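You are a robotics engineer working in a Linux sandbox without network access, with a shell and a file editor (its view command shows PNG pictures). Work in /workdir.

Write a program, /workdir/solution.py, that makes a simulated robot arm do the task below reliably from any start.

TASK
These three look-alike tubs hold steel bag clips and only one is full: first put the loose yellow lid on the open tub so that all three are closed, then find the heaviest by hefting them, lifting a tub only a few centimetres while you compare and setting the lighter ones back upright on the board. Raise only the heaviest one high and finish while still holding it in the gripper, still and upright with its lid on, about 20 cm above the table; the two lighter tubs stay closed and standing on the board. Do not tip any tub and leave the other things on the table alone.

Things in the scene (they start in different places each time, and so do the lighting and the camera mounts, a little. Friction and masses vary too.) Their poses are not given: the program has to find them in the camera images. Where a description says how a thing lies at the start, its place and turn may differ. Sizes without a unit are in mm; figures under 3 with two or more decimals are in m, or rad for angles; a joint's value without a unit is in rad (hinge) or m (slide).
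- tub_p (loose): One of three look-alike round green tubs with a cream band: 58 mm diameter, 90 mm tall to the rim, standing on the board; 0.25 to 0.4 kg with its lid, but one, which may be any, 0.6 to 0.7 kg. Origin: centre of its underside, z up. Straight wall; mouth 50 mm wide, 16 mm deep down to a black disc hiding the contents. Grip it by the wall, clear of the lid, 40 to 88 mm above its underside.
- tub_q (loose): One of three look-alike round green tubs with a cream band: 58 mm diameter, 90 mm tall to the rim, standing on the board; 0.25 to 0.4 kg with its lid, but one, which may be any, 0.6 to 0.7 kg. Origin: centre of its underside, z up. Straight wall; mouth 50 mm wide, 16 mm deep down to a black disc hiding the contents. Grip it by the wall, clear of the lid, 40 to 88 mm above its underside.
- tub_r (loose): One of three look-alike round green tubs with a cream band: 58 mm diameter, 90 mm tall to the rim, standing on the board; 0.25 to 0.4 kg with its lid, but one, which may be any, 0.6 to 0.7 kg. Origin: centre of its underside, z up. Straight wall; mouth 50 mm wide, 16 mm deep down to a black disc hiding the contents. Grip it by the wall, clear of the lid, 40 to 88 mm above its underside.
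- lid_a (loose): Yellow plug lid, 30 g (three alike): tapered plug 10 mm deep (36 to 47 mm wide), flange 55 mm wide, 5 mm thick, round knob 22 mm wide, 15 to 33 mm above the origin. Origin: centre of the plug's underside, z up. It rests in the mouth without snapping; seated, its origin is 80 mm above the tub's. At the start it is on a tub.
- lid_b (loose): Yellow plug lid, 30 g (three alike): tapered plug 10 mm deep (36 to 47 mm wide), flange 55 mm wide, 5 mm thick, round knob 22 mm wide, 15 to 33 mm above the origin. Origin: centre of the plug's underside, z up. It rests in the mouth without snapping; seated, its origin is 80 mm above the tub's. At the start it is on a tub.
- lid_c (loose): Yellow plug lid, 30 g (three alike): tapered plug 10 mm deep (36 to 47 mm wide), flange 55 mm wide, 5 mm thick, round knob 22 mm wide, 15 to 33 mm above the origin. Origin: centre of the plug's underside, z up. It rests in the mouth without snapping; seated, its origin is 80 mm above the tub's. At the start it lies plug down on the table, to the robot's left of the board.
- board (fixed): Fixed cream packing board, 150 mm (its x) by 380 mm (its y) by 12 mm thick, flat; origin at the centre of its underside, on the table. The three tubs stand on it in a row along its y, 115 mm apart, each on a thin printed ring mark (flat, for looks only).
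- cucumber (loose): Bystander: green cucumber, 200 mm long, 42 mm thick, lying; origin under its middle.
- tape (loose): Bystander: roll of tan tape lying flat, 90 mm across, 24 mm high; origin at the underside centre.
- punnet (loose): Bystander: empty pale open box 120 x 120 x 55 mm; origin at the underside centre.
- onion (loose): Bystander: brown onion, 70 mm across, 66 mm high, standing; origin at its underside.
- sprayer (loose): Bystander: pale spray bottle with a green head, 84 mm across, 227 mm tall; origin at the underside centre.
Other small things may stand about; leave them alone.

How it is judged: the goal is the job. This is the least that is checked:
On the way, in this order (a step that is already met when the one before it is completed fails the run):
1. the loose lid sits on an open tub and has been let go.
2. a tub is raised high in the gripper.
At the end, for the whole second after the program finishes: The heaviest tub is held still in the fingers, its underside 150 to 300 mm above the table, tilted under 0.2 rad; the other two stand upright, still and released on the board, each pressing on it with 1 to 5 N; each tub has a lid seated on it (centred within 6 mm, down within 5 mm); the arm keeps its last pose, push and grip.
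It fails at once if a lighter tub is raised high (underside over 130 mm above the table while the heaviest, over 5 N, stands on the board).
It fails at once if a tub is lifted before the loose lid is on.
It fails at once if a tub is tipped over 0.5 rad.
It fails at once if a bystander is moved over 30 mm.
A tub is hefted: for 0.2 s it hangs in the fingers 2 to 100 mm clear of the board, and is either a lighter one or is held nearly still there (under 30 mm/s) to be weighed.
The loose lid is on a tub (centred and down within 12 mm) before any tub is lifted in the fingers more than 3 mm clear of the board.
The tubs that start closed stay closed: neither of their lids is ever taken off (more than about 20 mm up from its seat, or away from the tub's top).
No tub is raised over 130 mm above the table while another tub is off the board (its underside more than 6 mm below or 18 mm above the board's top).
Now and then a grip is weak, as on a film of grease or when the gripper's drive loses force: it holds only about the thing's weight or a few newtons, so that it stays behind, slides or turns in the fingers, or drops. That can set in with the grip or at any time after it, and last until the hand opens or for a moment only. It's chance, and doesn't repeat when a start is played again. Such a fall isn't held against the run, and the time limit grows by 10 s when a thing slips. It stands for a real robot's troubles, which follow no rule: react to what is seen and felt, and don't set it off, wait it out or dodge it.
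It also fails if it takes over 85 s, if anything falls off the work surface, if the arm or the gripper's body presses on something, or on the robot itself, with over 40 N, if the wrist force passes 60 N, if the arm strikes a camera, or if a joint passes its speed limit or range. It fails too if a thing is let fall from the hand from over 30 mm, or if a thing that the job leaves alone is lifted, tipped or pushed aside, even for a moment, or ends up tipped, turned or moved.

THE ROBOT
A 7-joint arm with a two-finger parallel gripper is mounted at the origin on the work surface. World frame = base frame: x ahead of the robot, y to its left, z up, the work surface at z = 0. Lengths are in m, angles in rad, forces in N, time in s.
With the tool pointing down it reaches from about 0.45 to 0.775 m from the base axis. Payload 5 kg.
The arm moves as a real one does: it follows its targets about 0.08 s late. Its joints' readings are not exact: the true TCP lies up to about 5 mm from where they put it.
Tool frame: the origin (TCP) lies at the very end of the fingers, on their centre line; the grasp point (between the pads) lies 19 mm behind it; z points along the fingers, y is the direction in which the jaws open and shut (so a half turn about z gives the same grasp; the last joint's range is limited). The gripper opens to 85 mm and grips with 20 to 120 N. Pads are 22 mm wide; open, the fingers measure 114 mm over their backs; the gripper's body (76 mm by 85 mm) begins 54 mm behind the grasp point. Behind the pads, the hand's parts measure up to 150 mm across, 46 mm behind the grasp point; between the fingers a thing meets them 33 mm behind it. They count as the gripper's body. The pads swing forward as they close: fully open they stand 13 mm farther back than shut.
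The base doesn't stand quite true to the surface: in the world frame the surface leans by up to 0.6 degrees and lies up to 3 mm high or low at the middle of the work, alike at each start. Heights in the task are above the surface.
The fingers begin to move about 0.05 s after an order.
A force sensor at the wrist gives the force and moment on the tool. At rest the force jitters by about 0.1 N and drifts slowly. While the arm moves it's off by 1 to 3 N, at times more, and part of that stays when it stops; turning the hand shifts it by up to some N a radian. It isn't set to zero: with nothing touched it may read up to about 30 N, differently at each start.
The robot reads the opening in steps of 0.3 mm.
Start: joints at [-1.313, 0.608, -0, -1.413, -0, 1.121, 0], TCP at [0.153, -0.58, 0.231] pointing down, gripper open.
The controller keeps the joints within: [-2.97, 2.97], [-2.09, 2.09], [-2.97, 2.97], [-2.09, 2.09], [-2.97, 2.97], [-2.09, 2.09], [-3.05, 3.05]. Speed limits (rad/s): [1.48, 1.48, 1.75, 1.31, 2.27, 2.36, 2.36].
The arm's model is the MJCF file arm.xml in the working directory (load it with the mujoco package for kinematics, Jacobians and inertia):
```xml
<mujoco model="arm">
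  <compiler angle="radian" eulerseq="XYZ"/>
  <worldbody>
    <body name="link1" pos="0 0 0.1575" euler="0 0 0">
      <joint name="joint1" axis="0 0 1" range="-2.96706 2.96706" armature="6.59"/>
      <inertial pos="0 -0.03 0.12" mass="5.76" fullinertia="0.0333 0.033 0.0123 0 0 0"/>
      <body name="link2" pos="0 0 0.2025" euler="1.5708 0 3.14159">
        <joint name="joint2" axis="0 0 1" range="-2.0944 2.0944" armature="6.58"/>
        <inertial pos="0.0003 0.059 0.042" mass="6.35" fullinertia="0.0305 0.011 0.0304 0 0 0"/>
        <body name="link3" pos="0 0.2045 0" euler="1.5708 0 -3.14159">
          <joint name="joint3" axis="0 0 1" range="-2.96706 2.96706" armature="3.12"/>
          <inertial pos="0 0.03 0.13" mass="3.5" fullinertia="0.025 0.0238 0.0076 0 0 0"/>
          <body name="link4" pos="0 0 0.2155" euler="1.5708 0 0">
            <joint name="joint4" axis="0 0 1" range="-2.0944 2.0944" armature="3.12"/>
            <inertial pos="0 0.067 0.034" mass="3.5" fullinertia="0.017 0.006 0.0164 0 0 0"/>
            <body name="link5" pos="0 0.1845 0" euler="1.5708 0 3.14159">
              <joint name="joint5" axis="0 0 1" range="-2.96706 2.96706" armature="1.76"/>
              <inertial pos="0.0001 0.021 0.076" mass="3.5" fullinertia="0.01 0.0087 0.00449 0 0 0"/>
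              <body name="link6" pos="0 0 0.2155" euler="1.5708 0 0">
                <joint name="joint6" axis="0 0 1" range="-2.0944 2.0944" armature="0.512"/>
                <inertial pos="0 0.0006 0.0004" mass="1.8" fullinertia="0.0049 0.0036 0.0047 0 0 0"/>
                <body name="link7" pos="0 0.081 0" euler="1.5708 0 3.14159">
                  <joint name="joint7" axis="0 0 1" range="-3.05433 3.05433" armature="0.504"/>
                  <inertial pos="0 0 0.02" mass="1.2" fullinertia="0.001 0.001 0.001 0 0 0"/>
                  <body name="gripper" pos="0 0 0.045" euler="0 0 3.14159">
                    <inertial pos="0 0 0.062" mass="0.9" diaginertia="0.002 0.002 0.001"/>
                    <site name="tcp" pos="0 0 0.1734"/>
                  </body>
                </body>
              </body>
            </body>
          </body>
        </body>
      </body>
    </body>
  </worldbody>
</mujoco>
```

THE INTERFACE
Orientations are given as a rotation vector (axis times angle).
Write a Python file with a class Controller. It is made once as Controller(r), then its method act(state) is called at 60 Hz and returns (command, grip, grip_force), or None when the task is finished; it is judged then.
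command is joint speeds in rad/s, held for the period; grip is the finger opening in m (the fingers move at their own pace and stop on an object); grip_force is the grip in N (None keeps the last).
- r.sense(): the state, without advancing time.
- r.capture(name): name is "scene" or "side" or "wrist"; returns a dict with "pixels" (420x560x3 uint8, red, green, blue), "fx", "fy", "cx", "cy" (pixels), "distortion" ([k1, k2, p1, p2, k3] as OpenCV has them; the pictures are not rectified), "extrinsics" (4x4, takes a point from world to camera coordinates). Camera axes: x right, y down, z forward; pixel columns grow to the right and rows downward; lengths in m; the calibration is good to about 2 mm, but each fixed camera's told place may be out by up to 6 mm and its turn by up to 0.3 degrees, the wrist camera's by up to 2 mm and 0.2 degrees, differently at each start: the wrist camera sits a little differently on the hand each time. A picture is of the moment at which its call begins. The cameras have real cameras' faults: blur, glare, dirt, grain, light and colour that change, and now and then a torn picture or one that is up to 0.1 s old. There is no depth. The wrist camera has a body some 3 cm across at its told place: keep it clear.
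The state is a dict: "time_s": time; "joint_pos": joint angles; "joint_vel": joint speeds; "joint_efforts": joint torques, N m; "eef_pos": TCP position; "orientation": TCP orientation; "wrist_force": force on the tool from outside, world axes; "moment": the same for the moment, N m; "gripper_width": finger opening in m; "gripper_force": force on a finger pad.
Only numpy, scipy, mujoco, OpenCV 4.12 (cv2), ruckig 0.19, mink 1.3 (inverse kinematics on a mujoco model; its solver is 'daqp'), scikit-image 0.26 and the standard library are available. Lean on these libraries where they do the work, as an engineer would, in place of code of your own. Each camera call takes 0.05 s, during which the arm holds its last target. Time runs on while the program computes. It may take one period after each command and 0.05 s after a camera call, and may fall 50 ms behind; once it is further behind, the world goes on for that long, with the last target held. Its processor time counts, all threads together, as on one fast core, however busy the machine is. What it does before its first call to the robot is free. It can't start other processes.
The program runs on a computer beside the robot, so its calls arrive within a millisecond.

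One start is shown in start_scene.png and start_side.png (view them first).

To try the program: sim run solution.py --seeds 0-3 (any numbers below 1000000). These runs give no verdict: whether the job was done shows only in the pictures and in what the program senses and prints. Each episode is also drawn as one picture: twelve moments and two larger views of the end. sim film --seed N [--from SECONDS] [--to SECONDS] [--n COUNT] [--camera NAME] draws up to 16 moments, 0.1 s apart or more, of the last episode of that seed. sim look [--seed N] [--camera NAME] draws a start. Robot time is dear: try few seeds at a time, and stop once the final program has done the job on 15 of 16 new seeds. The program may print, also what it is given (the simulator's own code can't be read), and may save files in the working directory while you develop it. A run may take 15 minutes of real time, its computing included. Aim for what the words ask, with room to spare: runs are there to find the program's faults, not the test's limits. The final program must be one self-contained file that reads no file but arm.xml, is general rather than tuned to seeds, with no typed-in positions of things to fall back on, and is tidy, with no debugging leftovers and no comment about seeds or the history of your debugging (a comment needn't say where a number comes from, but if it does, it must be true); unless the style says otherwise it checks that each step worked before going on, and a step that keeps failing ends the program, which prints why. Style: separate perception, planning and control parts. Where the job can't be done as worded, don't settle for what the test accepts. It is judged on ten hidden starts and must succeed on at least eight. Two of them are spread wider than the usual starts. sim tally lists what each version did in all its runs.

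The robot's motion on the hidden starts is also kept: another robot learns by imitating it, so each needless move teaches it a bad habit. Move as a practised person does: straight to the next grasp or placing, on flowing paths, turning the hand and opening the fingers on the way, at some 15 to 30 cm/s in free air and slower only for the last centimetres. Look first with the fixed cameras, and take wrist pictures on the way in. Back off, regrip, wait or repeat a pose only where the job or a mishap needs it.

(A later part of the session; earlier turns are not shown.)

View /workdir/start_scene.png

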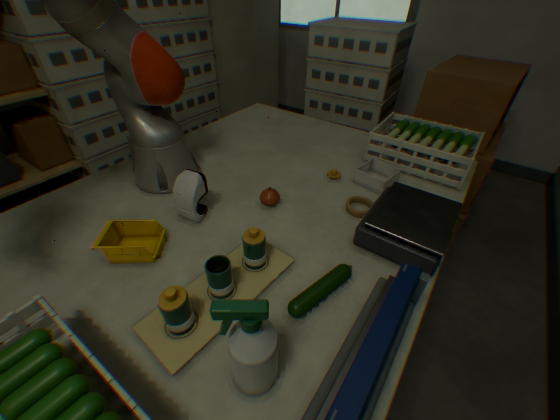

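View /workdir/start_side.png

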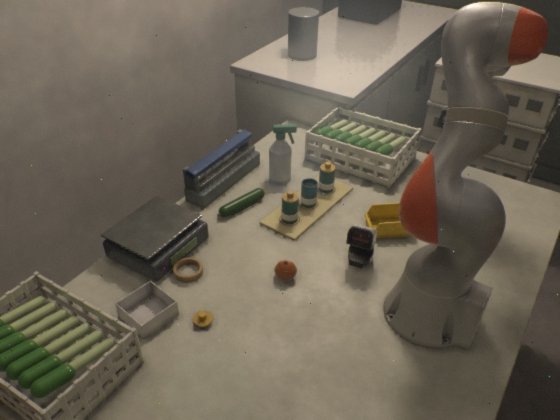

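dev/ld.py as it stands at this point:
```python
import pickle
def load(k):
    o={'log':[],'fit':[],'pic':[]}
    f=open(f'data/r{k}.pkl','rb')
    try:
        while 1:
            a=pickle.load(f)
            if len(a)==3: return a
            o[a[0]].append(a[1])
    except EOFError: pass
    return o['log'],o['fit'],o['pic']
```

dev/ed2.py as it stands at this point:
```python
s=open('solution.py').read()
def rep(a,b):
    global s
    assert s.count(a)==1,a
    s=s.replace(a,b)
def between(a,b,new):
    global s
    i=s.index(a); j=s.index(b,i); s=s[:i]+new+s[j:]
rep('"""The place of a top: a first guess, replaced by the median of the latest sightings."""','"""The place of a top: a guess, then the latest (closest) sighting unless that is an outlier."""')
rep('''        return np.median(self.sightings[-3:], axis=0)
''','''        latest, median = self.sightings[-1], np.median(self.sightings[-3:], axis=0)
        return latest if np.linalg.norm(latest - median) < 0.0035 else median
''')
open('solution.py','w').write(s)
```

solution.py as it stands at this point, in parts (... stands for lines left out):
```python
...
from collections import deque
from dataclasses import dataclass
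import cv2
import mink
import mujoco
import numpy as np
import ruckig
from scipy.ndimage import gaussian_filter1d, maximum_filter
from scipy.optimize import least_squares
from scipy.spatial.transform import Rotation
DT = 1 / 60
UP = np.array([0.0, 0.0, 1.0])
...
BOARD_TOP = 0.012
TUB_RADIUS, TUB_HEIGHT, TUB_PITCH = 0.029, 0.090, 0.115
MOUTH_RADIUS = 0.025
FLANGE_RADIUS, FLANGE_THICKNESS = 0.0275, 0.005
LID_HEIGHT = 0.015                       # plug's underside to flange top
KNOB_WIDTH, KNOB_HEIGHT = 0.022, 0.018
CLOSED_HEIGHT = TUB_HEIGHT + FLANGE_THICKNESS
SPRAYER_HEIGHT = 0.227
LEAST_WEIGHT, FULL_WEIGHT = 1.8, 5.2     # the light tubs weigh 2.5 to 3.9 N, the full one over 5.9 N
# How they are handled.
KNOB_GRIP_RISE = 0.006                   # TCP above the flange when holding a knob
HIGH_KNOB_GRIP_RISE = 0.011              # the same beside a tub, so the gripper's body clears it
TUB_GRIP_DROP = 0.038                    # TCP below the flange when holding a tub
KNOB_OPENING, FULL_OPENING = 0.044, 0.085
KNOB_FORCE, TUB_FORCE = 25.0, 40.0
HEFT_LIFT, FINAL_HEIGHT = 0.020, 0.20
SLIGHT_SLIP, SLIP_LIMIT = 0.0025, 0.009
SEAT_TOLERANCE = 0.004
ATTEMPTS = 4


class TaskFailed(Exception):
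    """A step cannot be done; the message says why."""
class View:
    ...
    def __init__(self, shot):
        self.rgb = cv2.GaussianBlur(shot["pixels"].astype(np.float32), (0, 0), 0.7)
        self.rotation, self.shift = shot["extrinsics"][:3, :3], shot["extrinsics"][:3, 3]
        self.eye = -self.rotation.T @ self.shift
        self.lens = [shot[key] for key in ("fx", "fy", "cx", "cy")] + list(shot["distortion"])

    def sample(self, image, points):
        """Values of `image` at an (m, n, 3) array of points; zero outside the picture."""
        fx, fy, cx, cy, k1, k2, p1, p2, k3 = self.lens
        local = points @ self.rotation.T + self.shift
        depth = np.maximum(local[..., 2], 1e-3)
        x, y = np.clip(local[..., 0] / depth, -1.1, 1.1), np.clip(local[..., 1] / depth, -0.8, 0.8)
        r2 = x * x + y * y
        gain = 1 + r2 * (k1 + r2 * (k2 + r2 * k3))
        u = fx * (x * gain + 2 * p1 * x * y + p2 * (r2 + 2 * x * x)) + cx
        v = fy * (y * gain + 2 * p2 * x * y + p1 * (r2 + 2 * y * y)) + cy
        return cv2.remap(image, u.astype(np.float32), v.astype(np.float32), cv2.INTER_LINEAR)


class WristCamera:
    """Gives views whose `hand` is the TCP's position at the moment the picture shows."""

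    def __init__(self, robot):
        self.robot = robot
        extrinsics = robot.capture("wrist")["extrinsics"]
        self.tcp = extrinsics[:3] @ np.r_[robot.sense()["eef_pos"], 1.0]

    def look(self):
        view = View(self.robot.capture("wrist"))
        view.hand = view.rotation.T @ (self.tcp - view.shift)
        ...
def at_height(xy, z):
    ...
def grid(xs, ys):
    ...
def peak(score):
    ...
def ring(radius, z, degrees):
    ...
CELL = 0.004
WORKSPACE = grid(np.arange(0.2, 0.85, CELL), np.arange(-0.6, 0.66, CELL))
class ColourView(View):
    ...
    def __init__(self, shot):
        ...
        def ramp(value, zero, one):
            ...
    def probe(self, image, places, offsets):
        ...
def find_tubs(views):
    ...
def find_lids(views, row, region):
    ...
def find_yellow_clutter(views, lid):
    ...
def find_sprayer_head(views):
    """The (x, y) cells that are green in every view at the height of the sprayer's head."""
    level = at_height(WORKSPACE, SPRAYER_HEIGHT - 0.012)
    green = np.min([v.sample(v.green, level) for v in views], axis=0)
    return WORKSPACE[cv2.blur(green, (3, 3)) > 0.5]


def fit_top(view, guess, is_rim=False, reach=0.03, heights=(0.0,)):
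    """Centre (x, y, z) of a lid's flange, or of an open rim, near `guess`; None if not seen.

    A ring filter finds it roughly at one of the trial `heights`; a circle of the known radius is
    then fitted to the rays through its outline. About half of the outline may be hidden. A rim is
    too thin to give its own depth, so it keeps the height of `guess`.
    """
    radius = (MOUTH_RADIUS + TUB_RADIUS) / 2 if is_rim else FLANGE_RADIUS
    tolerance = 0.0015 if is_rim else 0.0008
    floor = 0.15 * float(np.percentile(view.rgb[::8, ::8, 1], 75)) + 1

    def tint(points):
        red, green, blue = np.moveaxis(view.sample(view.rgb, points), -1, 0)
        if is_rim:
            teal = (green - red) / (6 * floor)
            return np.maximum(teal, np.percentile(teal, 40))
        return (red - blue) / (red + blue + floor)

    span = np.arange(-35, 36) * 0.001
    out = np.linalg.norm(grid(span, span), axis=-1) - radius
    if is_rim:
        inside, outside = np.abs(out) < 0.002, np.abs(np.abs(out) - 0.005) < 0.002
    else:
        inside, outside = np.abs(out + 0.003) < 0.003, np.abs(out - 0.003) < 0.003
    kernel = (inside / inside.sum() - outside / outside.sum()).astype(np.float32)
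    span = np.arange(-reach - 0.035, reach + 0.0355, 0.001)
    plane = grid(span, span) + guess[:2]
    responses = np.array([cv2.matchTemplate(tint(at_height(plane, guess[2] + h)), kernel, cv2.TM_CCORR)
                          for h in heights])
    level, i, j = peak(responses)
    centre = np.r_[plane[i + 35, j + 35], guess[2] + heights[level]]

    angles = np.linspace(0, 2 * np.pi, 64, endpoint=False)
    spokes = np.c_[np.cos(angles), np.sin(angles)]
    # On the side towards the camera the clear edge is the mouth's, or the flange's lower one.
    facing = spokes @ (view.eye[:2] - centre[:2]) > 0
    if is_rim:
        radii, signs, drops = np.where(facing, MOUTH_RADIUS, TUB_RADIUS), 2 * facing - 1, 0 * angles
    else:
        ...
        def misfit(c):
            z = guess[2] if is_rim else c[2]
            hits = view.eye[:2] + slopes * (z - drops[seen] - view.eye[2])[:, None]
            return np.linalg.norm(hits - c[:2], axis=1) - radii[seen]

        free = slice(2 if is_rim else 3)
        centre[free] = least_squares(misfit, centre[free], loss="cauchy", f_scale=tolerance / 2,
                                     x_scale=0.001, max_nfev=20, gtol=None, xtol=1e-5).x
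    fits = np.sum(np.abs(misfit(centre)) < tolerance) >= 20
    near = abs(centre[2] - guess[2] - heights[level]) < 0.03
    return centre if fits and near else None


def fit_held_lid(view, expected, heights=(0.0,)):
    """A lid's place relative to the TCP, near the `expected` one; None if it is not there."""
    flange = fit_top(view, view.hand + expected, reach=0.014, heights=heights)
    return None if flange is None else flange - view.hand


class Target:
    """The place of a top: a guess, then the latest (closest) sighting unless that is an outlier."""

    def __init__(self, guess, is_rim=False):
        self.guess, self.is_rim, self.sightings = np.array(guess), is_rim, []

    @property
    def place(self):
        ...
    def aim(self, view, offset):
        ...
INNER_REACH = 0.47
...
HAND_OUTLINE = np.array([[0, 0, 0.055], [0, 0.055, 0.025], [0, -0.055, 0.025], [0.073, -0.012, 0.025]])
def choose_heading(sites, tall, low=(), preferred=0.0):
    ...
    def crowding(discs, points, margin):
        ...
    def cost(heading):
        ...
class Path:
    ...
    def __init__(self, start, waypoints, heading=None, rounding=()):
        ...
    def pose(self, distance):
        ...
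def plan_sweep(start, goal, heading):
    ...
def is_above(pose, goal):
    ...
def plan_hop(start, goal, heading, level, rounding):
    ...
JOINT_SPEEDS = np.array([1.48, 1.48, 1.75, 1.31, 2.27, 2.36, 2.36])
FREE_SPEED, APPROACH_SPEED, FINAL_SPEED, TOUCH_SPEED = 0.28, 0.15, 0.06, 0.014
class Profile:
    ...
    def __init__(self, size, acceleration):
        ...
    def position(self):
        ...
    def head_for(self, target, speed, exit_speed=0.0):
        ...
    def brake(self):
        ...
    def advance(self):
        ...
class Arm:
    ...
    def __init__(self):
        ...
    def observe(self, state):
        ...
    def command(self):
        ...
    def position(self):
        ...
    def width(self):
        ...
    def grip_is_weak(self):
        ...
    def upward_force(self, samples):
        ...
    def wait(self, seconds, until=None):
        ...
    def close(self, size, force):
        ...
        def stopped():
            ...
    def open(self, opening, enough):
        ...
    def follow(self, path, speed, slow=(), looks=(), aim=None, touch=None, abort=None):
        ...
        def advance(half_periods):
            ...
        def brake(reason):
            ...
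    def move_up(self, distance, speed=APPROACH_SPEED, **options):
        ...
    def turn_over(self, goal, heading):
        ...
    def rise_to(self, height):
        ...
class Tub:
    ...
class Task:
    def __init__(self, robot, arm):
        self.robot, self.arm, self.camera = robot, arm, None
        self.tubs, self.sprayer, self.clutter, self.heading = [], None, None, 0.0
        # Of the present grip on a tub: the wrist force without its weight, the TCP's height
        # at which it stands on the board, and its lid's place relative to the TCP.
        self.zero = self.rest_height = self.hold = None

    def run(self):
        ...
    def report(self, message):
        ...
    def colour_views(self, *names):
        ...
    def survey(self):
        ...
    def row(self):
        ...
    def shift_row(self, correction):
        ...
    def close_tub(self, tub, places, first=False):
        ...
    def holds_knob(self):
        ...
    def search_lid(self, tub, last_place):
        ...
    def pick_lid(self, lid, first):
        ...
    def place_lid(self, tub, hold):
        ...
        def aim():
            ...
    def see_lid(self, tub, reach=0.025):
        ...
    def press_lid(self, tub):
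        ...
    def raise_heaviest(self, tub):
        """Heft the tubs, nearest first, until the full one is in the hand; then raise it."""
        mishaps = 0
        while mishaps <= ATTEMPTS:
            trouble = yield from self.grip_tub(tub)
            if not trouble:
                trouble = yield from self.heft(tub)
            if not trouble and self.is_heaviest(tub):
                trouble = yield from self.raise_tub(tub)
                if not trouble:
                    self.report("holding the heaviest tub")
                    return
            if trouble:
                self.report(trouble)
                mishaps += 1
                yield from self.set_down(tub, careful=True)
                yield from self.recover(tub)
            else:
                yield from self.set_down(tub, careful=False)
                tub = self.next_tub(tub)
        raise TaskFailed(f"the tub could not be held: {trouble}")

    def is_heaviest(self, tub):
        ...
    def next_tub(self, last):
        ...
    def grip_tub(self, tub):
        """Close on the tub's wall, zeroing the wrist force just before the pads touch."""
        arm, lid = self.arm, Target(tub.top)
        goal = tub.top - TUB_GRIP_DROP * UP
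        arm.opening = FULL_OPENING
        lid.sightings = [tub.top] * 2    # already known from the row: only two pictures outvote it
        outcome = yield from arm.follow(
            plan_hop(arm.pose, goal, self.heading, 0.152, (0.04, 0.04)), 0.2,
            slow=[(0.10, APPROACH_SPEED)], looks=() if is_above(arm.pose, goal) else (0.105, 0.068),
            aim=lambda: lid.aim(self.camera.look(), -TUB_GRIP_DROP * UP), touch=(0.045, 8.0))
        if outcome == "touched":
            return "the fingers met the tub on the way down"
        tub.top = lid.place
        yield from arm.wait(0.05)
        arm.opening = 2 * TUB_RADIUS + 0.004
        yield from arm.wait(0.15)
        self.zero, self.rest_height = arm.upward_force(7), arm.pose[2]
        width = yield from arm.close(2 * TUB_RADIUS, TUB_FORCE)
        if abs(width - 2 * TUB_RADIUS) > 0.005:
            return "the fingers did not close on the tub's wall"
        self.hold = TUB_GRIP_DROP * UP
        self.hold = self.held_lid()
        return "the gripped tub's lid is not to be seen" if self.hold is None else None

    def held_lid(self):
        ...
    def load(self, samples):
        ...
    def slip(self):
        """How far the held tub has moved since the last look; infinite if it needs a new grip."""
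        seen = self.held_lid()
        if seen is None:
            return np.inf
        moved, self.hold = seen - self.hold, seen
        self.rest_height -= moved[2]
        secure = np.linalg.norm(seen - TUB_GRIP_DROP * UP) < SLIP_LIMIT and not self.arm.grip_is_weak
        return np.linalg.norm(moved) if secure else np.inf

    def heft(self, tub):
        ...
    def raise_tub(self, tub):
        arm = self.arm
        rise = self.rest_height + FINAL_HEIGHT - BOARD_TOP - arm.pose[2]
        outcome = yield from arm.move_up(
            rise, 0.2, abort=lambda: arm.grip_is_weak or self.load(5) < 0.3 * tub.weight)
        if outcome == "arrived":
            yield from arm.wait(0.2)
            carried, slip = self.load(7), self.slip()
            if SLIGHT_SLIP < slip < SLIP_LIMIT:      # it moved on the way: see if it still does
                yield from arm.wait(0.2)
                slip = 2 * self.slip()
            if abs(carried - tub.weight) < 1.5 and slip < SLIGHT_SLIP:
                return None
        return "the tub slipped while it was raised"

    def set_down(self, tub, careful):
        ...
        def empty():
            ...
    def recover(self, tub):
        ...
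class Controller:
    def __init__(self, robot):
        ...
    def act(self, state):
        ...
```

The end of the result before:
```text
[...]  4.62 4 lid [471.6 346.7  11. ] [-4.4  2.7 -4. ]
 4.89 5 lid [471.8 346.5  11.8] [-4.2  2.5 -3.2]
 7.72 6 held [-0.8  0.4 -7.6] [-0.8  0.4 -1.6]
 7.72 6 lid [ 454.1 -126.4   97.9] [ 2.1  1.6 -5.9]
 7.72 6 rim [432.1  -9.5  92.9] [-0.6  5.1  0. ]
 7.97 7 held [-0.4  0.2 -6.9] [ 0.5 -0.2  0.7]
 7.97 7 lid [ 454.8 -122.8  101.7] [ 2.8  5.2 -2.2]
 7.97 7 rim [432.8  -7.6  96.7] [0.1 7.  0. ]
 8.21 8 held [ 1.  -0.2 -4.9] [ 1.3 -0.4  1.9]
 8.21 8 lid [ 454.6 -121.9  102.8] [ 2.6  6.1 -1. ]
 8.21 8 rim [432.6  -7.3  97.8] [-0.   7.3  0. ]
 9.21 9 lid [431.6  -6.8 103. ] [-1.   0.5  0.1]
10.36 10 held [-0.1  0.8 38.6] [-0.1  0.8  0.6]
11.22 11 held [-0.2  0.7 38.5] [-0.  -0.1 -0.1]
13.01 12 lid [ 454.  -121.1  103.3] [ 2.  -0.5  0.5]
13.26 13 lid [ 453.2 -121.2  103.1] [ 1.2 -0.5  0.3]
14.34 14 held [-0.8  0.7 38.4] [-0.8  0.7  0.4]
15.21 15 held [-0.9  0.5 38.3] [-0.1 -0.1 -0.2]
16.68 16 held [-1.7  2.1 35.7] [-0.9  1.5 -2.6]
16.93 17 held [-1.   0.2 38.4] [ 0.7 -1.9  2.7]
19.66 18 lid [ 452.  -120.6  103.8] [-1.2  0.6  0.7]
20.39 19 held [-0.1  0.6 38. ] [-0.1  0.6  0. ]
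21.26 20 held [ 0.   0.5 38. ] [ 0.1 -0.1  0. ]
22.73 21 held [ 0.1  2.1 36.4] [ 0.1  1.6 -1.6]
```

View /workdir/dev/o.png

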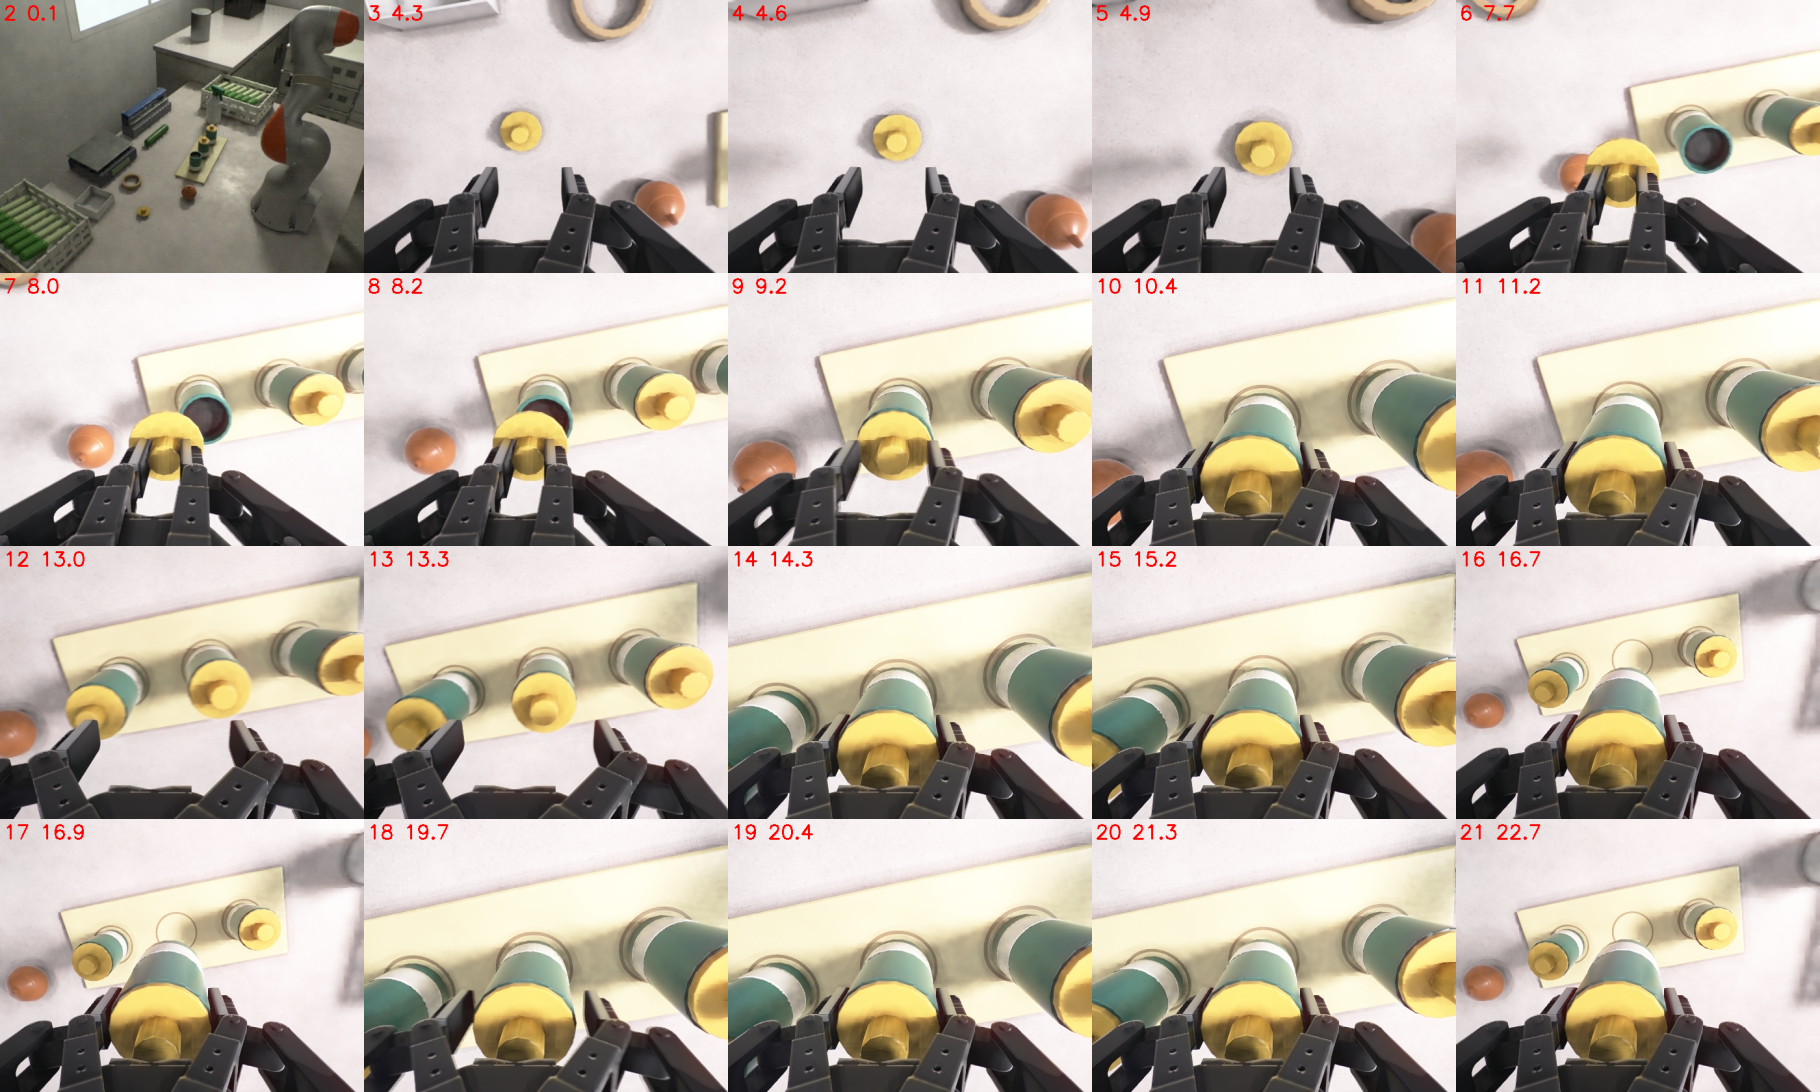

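```bash
cd /workdir; cat > dev/t3.py <<'E'
import sys; sys.path.insert(0,'.')
import numpy as np, cv2
from ld import load
src=open('solution.py').read().replace("    fits = np.sum(","    DBG[:]=[outline,misfit(centre),centre.copy(),responses,tint]\n    fits = np.sum(")
G={'DBG':[],'__name__':'__main__'}; exec(src,G)
o=[]
for k,i in ((18,14),(18,15),(19,16),(19,17),(19,21)):
    _,fits,pics=load(k); f=[f for f in fits if f[0]==i][0]
    v=G['View'](pics[i][2]); r=G['fit_top'](v,f[1],**f[3]); ol,m,c,res,tint=G['DBG']
    print(k,i,(r-f[5]).round(4),(abs(m)<.0008).sum(),len(m),res.max((1,2)))
    sp=np.arange(.045,-.045,-.00025); P=G['at_height'](G['grid'](sp,sp)+c[:2],c[2])
    im=v.sample(v.rgb,P).astype('u1'); t=np.dstack([cv2.normalize(tint(P),None,0,255,32)]*3).astype('u1')
    for p,e in zip(ol,m):
        q=((.045-(p-c[:2]))/.00025).astype(int); cv2.circle(im,(int(q[1]),int(q[0])),2,(0,0,255) if abs(e)<.0008 else (255,0,0),-1)
    o.append(np.vstack([im,t]))
cv2.imwrite('dev/o.png',np.hstack(o)[...,::-1])
E
python dev/t3.py
```

View /workdir/dev/o.png

```text
18 14 [-0.0008  0.002   0.0375] 33 53 [0.25105458 0.26595578]
18 15 [-0.0034  0.0036  0.0306] 26 59 [0.25563335 0.26363736]
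19 16 [-0.0017  0.0021  0.0357] 23 57 [0.18865961 0.1644165 ]
19 17 [-0.001   0.0002  0.0384] 32 54 [0.18756555 0.15410376]
19 21 [0.0001 0.0021 0.0364] 22 60 [0.19407623 0.16153939]
```

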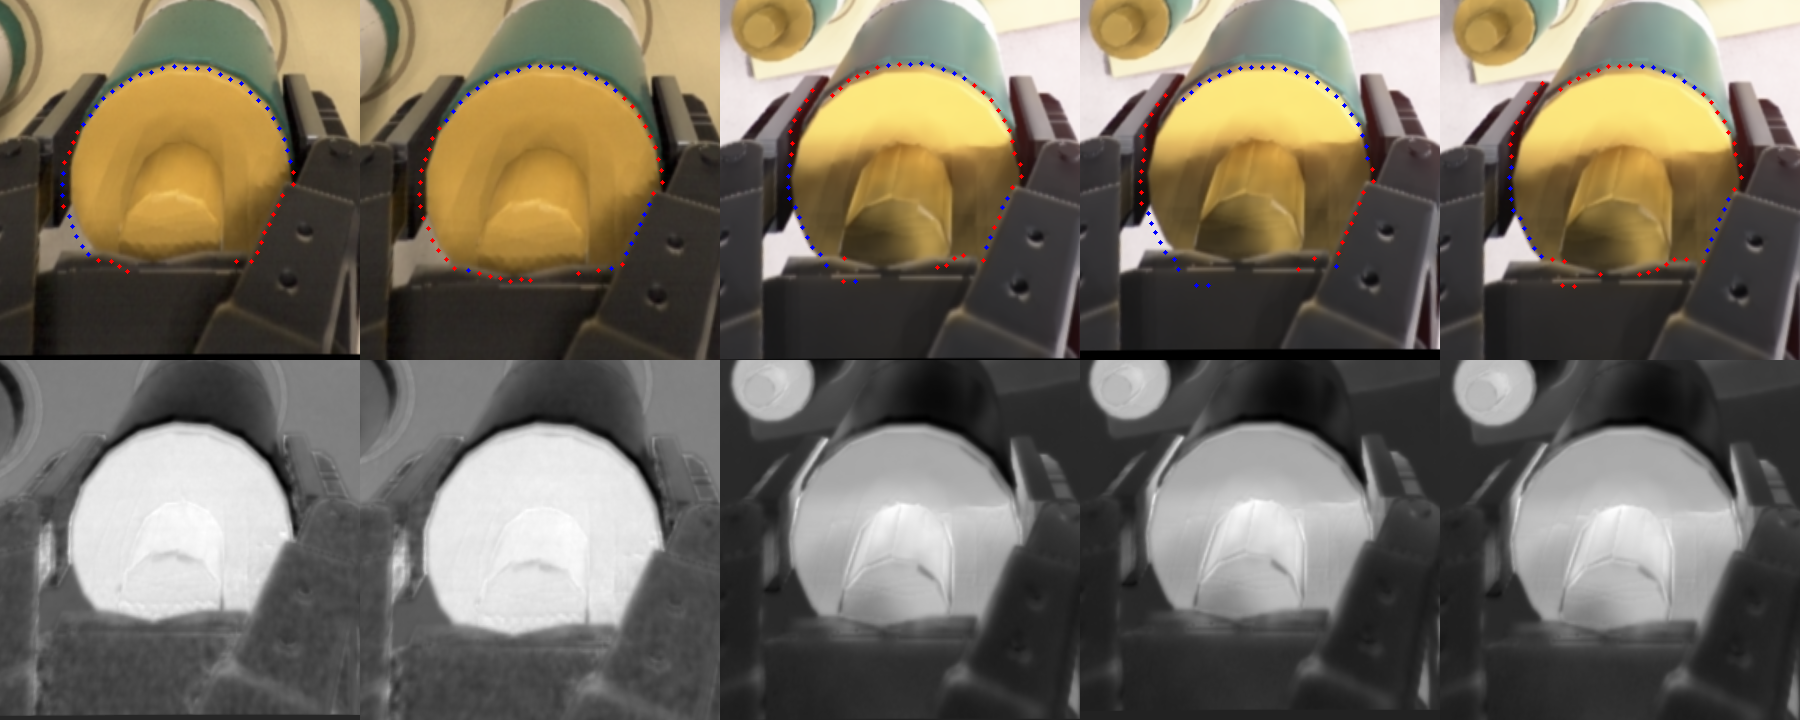

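```bash
cd /workdir; cat dev/edlib.py - > dev/ed2.py <<'E'
between("    floor = 0.15 *","    span = np.arange(-35","    tint = view.teal if is_rim else view.warmth\n\n")
rep('''        self.rotation, self.shift =''','''        self.noise_floor = 0.15 * float(np.percentile(self.rgb[::8, ::8, 1], 75)) + 1
        self.rotation, self.shift =''')
rep('''cv2.INTER_LINEAR)

''','''cv2.INTER_LINEAR)

    def warmth(self, points):
        """High on a yellow lid, in light or shade."""
        red, _, blue = np.moveaxis(self.sample(self.rgb, points), -1, 0)
        return (red - blue) / (red + blue + self.noise_floor)

    def teal(self, points):
        """High on a tub's rim, and level on everything less green than the background."""
        red, green, _ = np.moveaxis(self.sample(self.rgb, points), -1, 0)
        teal = (green - red) / (6 * self.noise_floor)
        return np.maximum(teal, np.percentile(teal, 40))

''')
between("def fit_held_lid(","class Target:",'''def fit_held_lid(view, expected):
    """A lid's place relative to the TCP, near the `expected` one; None if it is not there."""
    flange = fit_top(view, view.hand + expected, reach=0.014)
    return None if flange is None else flange - view.hand


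def measure_hang(view):
    """How high a gripped tub's lid is above the TCP; None if no lid shows there.

    The hand hides much of the lid, so only the flange's front edge is used and the tub is taken to
    be centred. That gives changes of the height well, but not the height itself.
    """
    towards = view.eye - view.hand
    angles = np.arctan2(towards[1], towards[0]) + np.linspace(-0.6, 0.6, 25)
    edge = view.hand + FLANGE_RADIUS * np.c_[np.cos(angles), np.sin(angles), 0 * angles]
    heights = TUB_GRIP_DROP + np.arange(-0.035, 0.018, 0.0002)
    profile = view.warmth(edge[:, None] + (heights - FLANGE_THICKNESS)[:, None] * UP).mean(0)
    step = 20 * gaussian_filter1d(profile, 7, order=1)
    return heights[step.argmax()] if step.max() > 0.15 else None


''')
rep("reach=0.03, heights=(0.0,)):","reach=0.03):")
rep('''    A ring filter finds it roughly at one of the trial `heights`; a circle of the known radius is
    then fitted to the rays through its outline. About half of the outline may be hidden. A rim is
    too thin to give its own depth, so it keeps the height of `guess`.
''','''    A ring filter finds it roughly; a circle of the known radius is then fitted to the rays through
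    its outline, about half of which may be hidden. A rim is too thin to give its own depth, so it
    keeps the height of `guess`.
''')
between("    responses = np.array(","    angles = np.linspace(0, 2",'''    i, j = peak(cv2.matchTemplate(tint(at_height(plane, guess[2])), kernel, cv2.TM_CCORR))
    centre = np.r_[plane[i + 35, j + 35], guess[2]]

''')
rep("guess[2] - heights[level])","guess[2])")
between("        self.hold = TUB_GRIP_DROP * UP","    def load(",'''        self.first_hang = self.hang = self.see_hang()
        return "the gripped tub's lid is not to be seen" if self.hang is None else None

    def see_hang(self):
        return measure_hang(self.camera.look()) or measure_hang(self.camera.look())

''')
between("        \"\"\"How far the held tub has moved","    def heft(",'''        """How far the held tub has slid since the last look; infinite if it needs a new grip."""
        hang = self.see_hang()
        if hang is None:
            return np.inf
        slid, self.hang = self.hang - hang, hang
        self.rest_height += slid
        secure = abs(hang - self.first_hang) < SLIP_LIMIT and not self.arm.grip_is_weak
        return abs(slid) if secure else np.inf

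''')
rep("and its lid's place relative to the TCP.\n        self.zero = self.rest_height = self.hold = None","and its lid's height above the TCP at first and now.\n        self.zero = self.rest_height = self.first_hang = self.hang = None")
rep("SLIGHT_SLIP, SLIP_LIMIT = 0.0025, 0.009","SLIGHT_SLIP, SLIP_LIMIT = 0.003, 0.009")
rep('''            if SLIGHT_SLIP < slip < SLIP_LIMIT:      # it moved on the way: see if it still does
                yield from arm.wait(0.2)
                slip = 2 * self.slip()
            if abs(carried - tub.weight) < 1.5 and slip < SLIGHT_SLIP:
''','''            steady = slip < SLIGHT_SLIP
            if not steady and slip < SLIP_LIMIT:     # it slid on the way: see if it still does
                yield from arm.wait(0.2)
                steady = self.slip() < SLIGHT_SLIP / 3
            if steady and abs(carried - tub.weight) < 1.5:
''')
rep("while mishaps <= ATTEMPTS:","while mishaps < 2 * ATTEMPTS:")
open('solution.py','w').write(s)
E
python dev/ed2.py; cat > dev/t4.py <<'E'
import sys; sys.path.insert(0,'.')
import numpy as np, solution as S
from ld import load
for k in (6,8,9,10,11,12,13,14,15,16,17,18,19):
    _,fits,pics=load(k); o=[]; worst=0
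    for i,g,rim,kw,r,h in fits:
        v=S.View(pics[i][2]); v.hand=h
        if kw.get('heights')==(0,-.01):
            m=S.measure_hang(v); o.append('%.1f:%s(%.1f)'%(pics[i][0],m and round(m*1e3,1),(r-h)[2]*1e3))
        else:
            kw.pop('heights',0); n=S.fit_top(v,g,rim,**kw); assert (n is None)==(r is None)
            if n is not None and not rim: worst=max(worst,np.linalg.norm(n-r))
    print(k,*o,'| %.1e'%worst)
E
python dev/t4.py
```

```text
6 12.7:38.6(39.5) 13.6:23.6(19.7) 14.8:40.0(39.6) 15.7:39.8(39.2) 18.8:39.2(39.7) 19.7:39.0(39.8) 23.4:40.8(39.6) 24.3:40.6(39.7) 25.7:40.8(39.7) | 0.0e+00
8 21.5:43.4(37.7) 22.4:43.2(37.3) 25.5:44.2(42.4) 26.4:44.0(42.5) 29.6:43.4(40.7) 30.4:43.0(42.0) | 0.0e+00
9 16.7:39.6(39.2) 17.6:39.4(39.0) | 0.0e+00
10 18.8:45.2(38.7) 19.7:45.0(38.7) 22.9:39.2(36.5) 23.7:39.2(36.5) 26.8:39.4(37.9) 27.7:39.2(37.6) | 0.0e+00
11 10.8:39.2(38.8) 11.6:39.2(38.9) 25.3:40.0(38.6) 26.1:39.8(38.4) 27.6:35.8(35.9) 27.9:35.8(35.8) | 0.0e+00
12 11.3:39.0(39.2) 12.1:38.8(38.9) 13.6:38.8(38.9) | 0.0e+00
13 10.5:39.8(39.3) 11.4:36.2(36.3) 14.5:40.2(38.1) 15.4:40.2(37.9) 18.5:40.2(39.0) 19.4:40.0(39.1) 20.9:40.0(38.0) | 0.0e+00
14 9.3:40.4(40.9) 10.1:40.2(40.6) 11.6:40.2(40.6) | 0.0e+00
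15 14.2:38.6(39.6) 15.0:38.4(39.6) 16.5:38.4(40.5) | 0.0e+00
16 10.7:40.4(39.4) 11.5:40.4(39.1) 14.6:43.6(38.1) 15.5:43.4(37.9) 17.0:43.4(37.7) | 0.0e+00
17 9.9:39.6(38.2) 10.8:39.4(38.1) 13.9:41.4(36.7) 14.8:38.4(34.2) 16.8:37.8(36.5) 17.7:37.6(36.6) 19.2:37.6(36.8) | 0.0e+00
18 11.4:40.6(37.8) 12.3:40.4(37.8) 15.4:41.0(37.5) 16.2:40.8(30.6) 18.1:38.8(37.1) 18.9:38.6(37.1) 20.4:38.6(37.2) | 0.0e+00
19 10.4:39.8(38.6) 11.2:39.6(38.5) 14.3:41.2(38.4) 15.2:41.0(38.3) 16.7:41.0(35.7) 16.9:41.0(38.4) 20.4:39.0(38.0) 21.3:38.8(38.0) 22.7:38.8(36.4) | 0.0e+00
```

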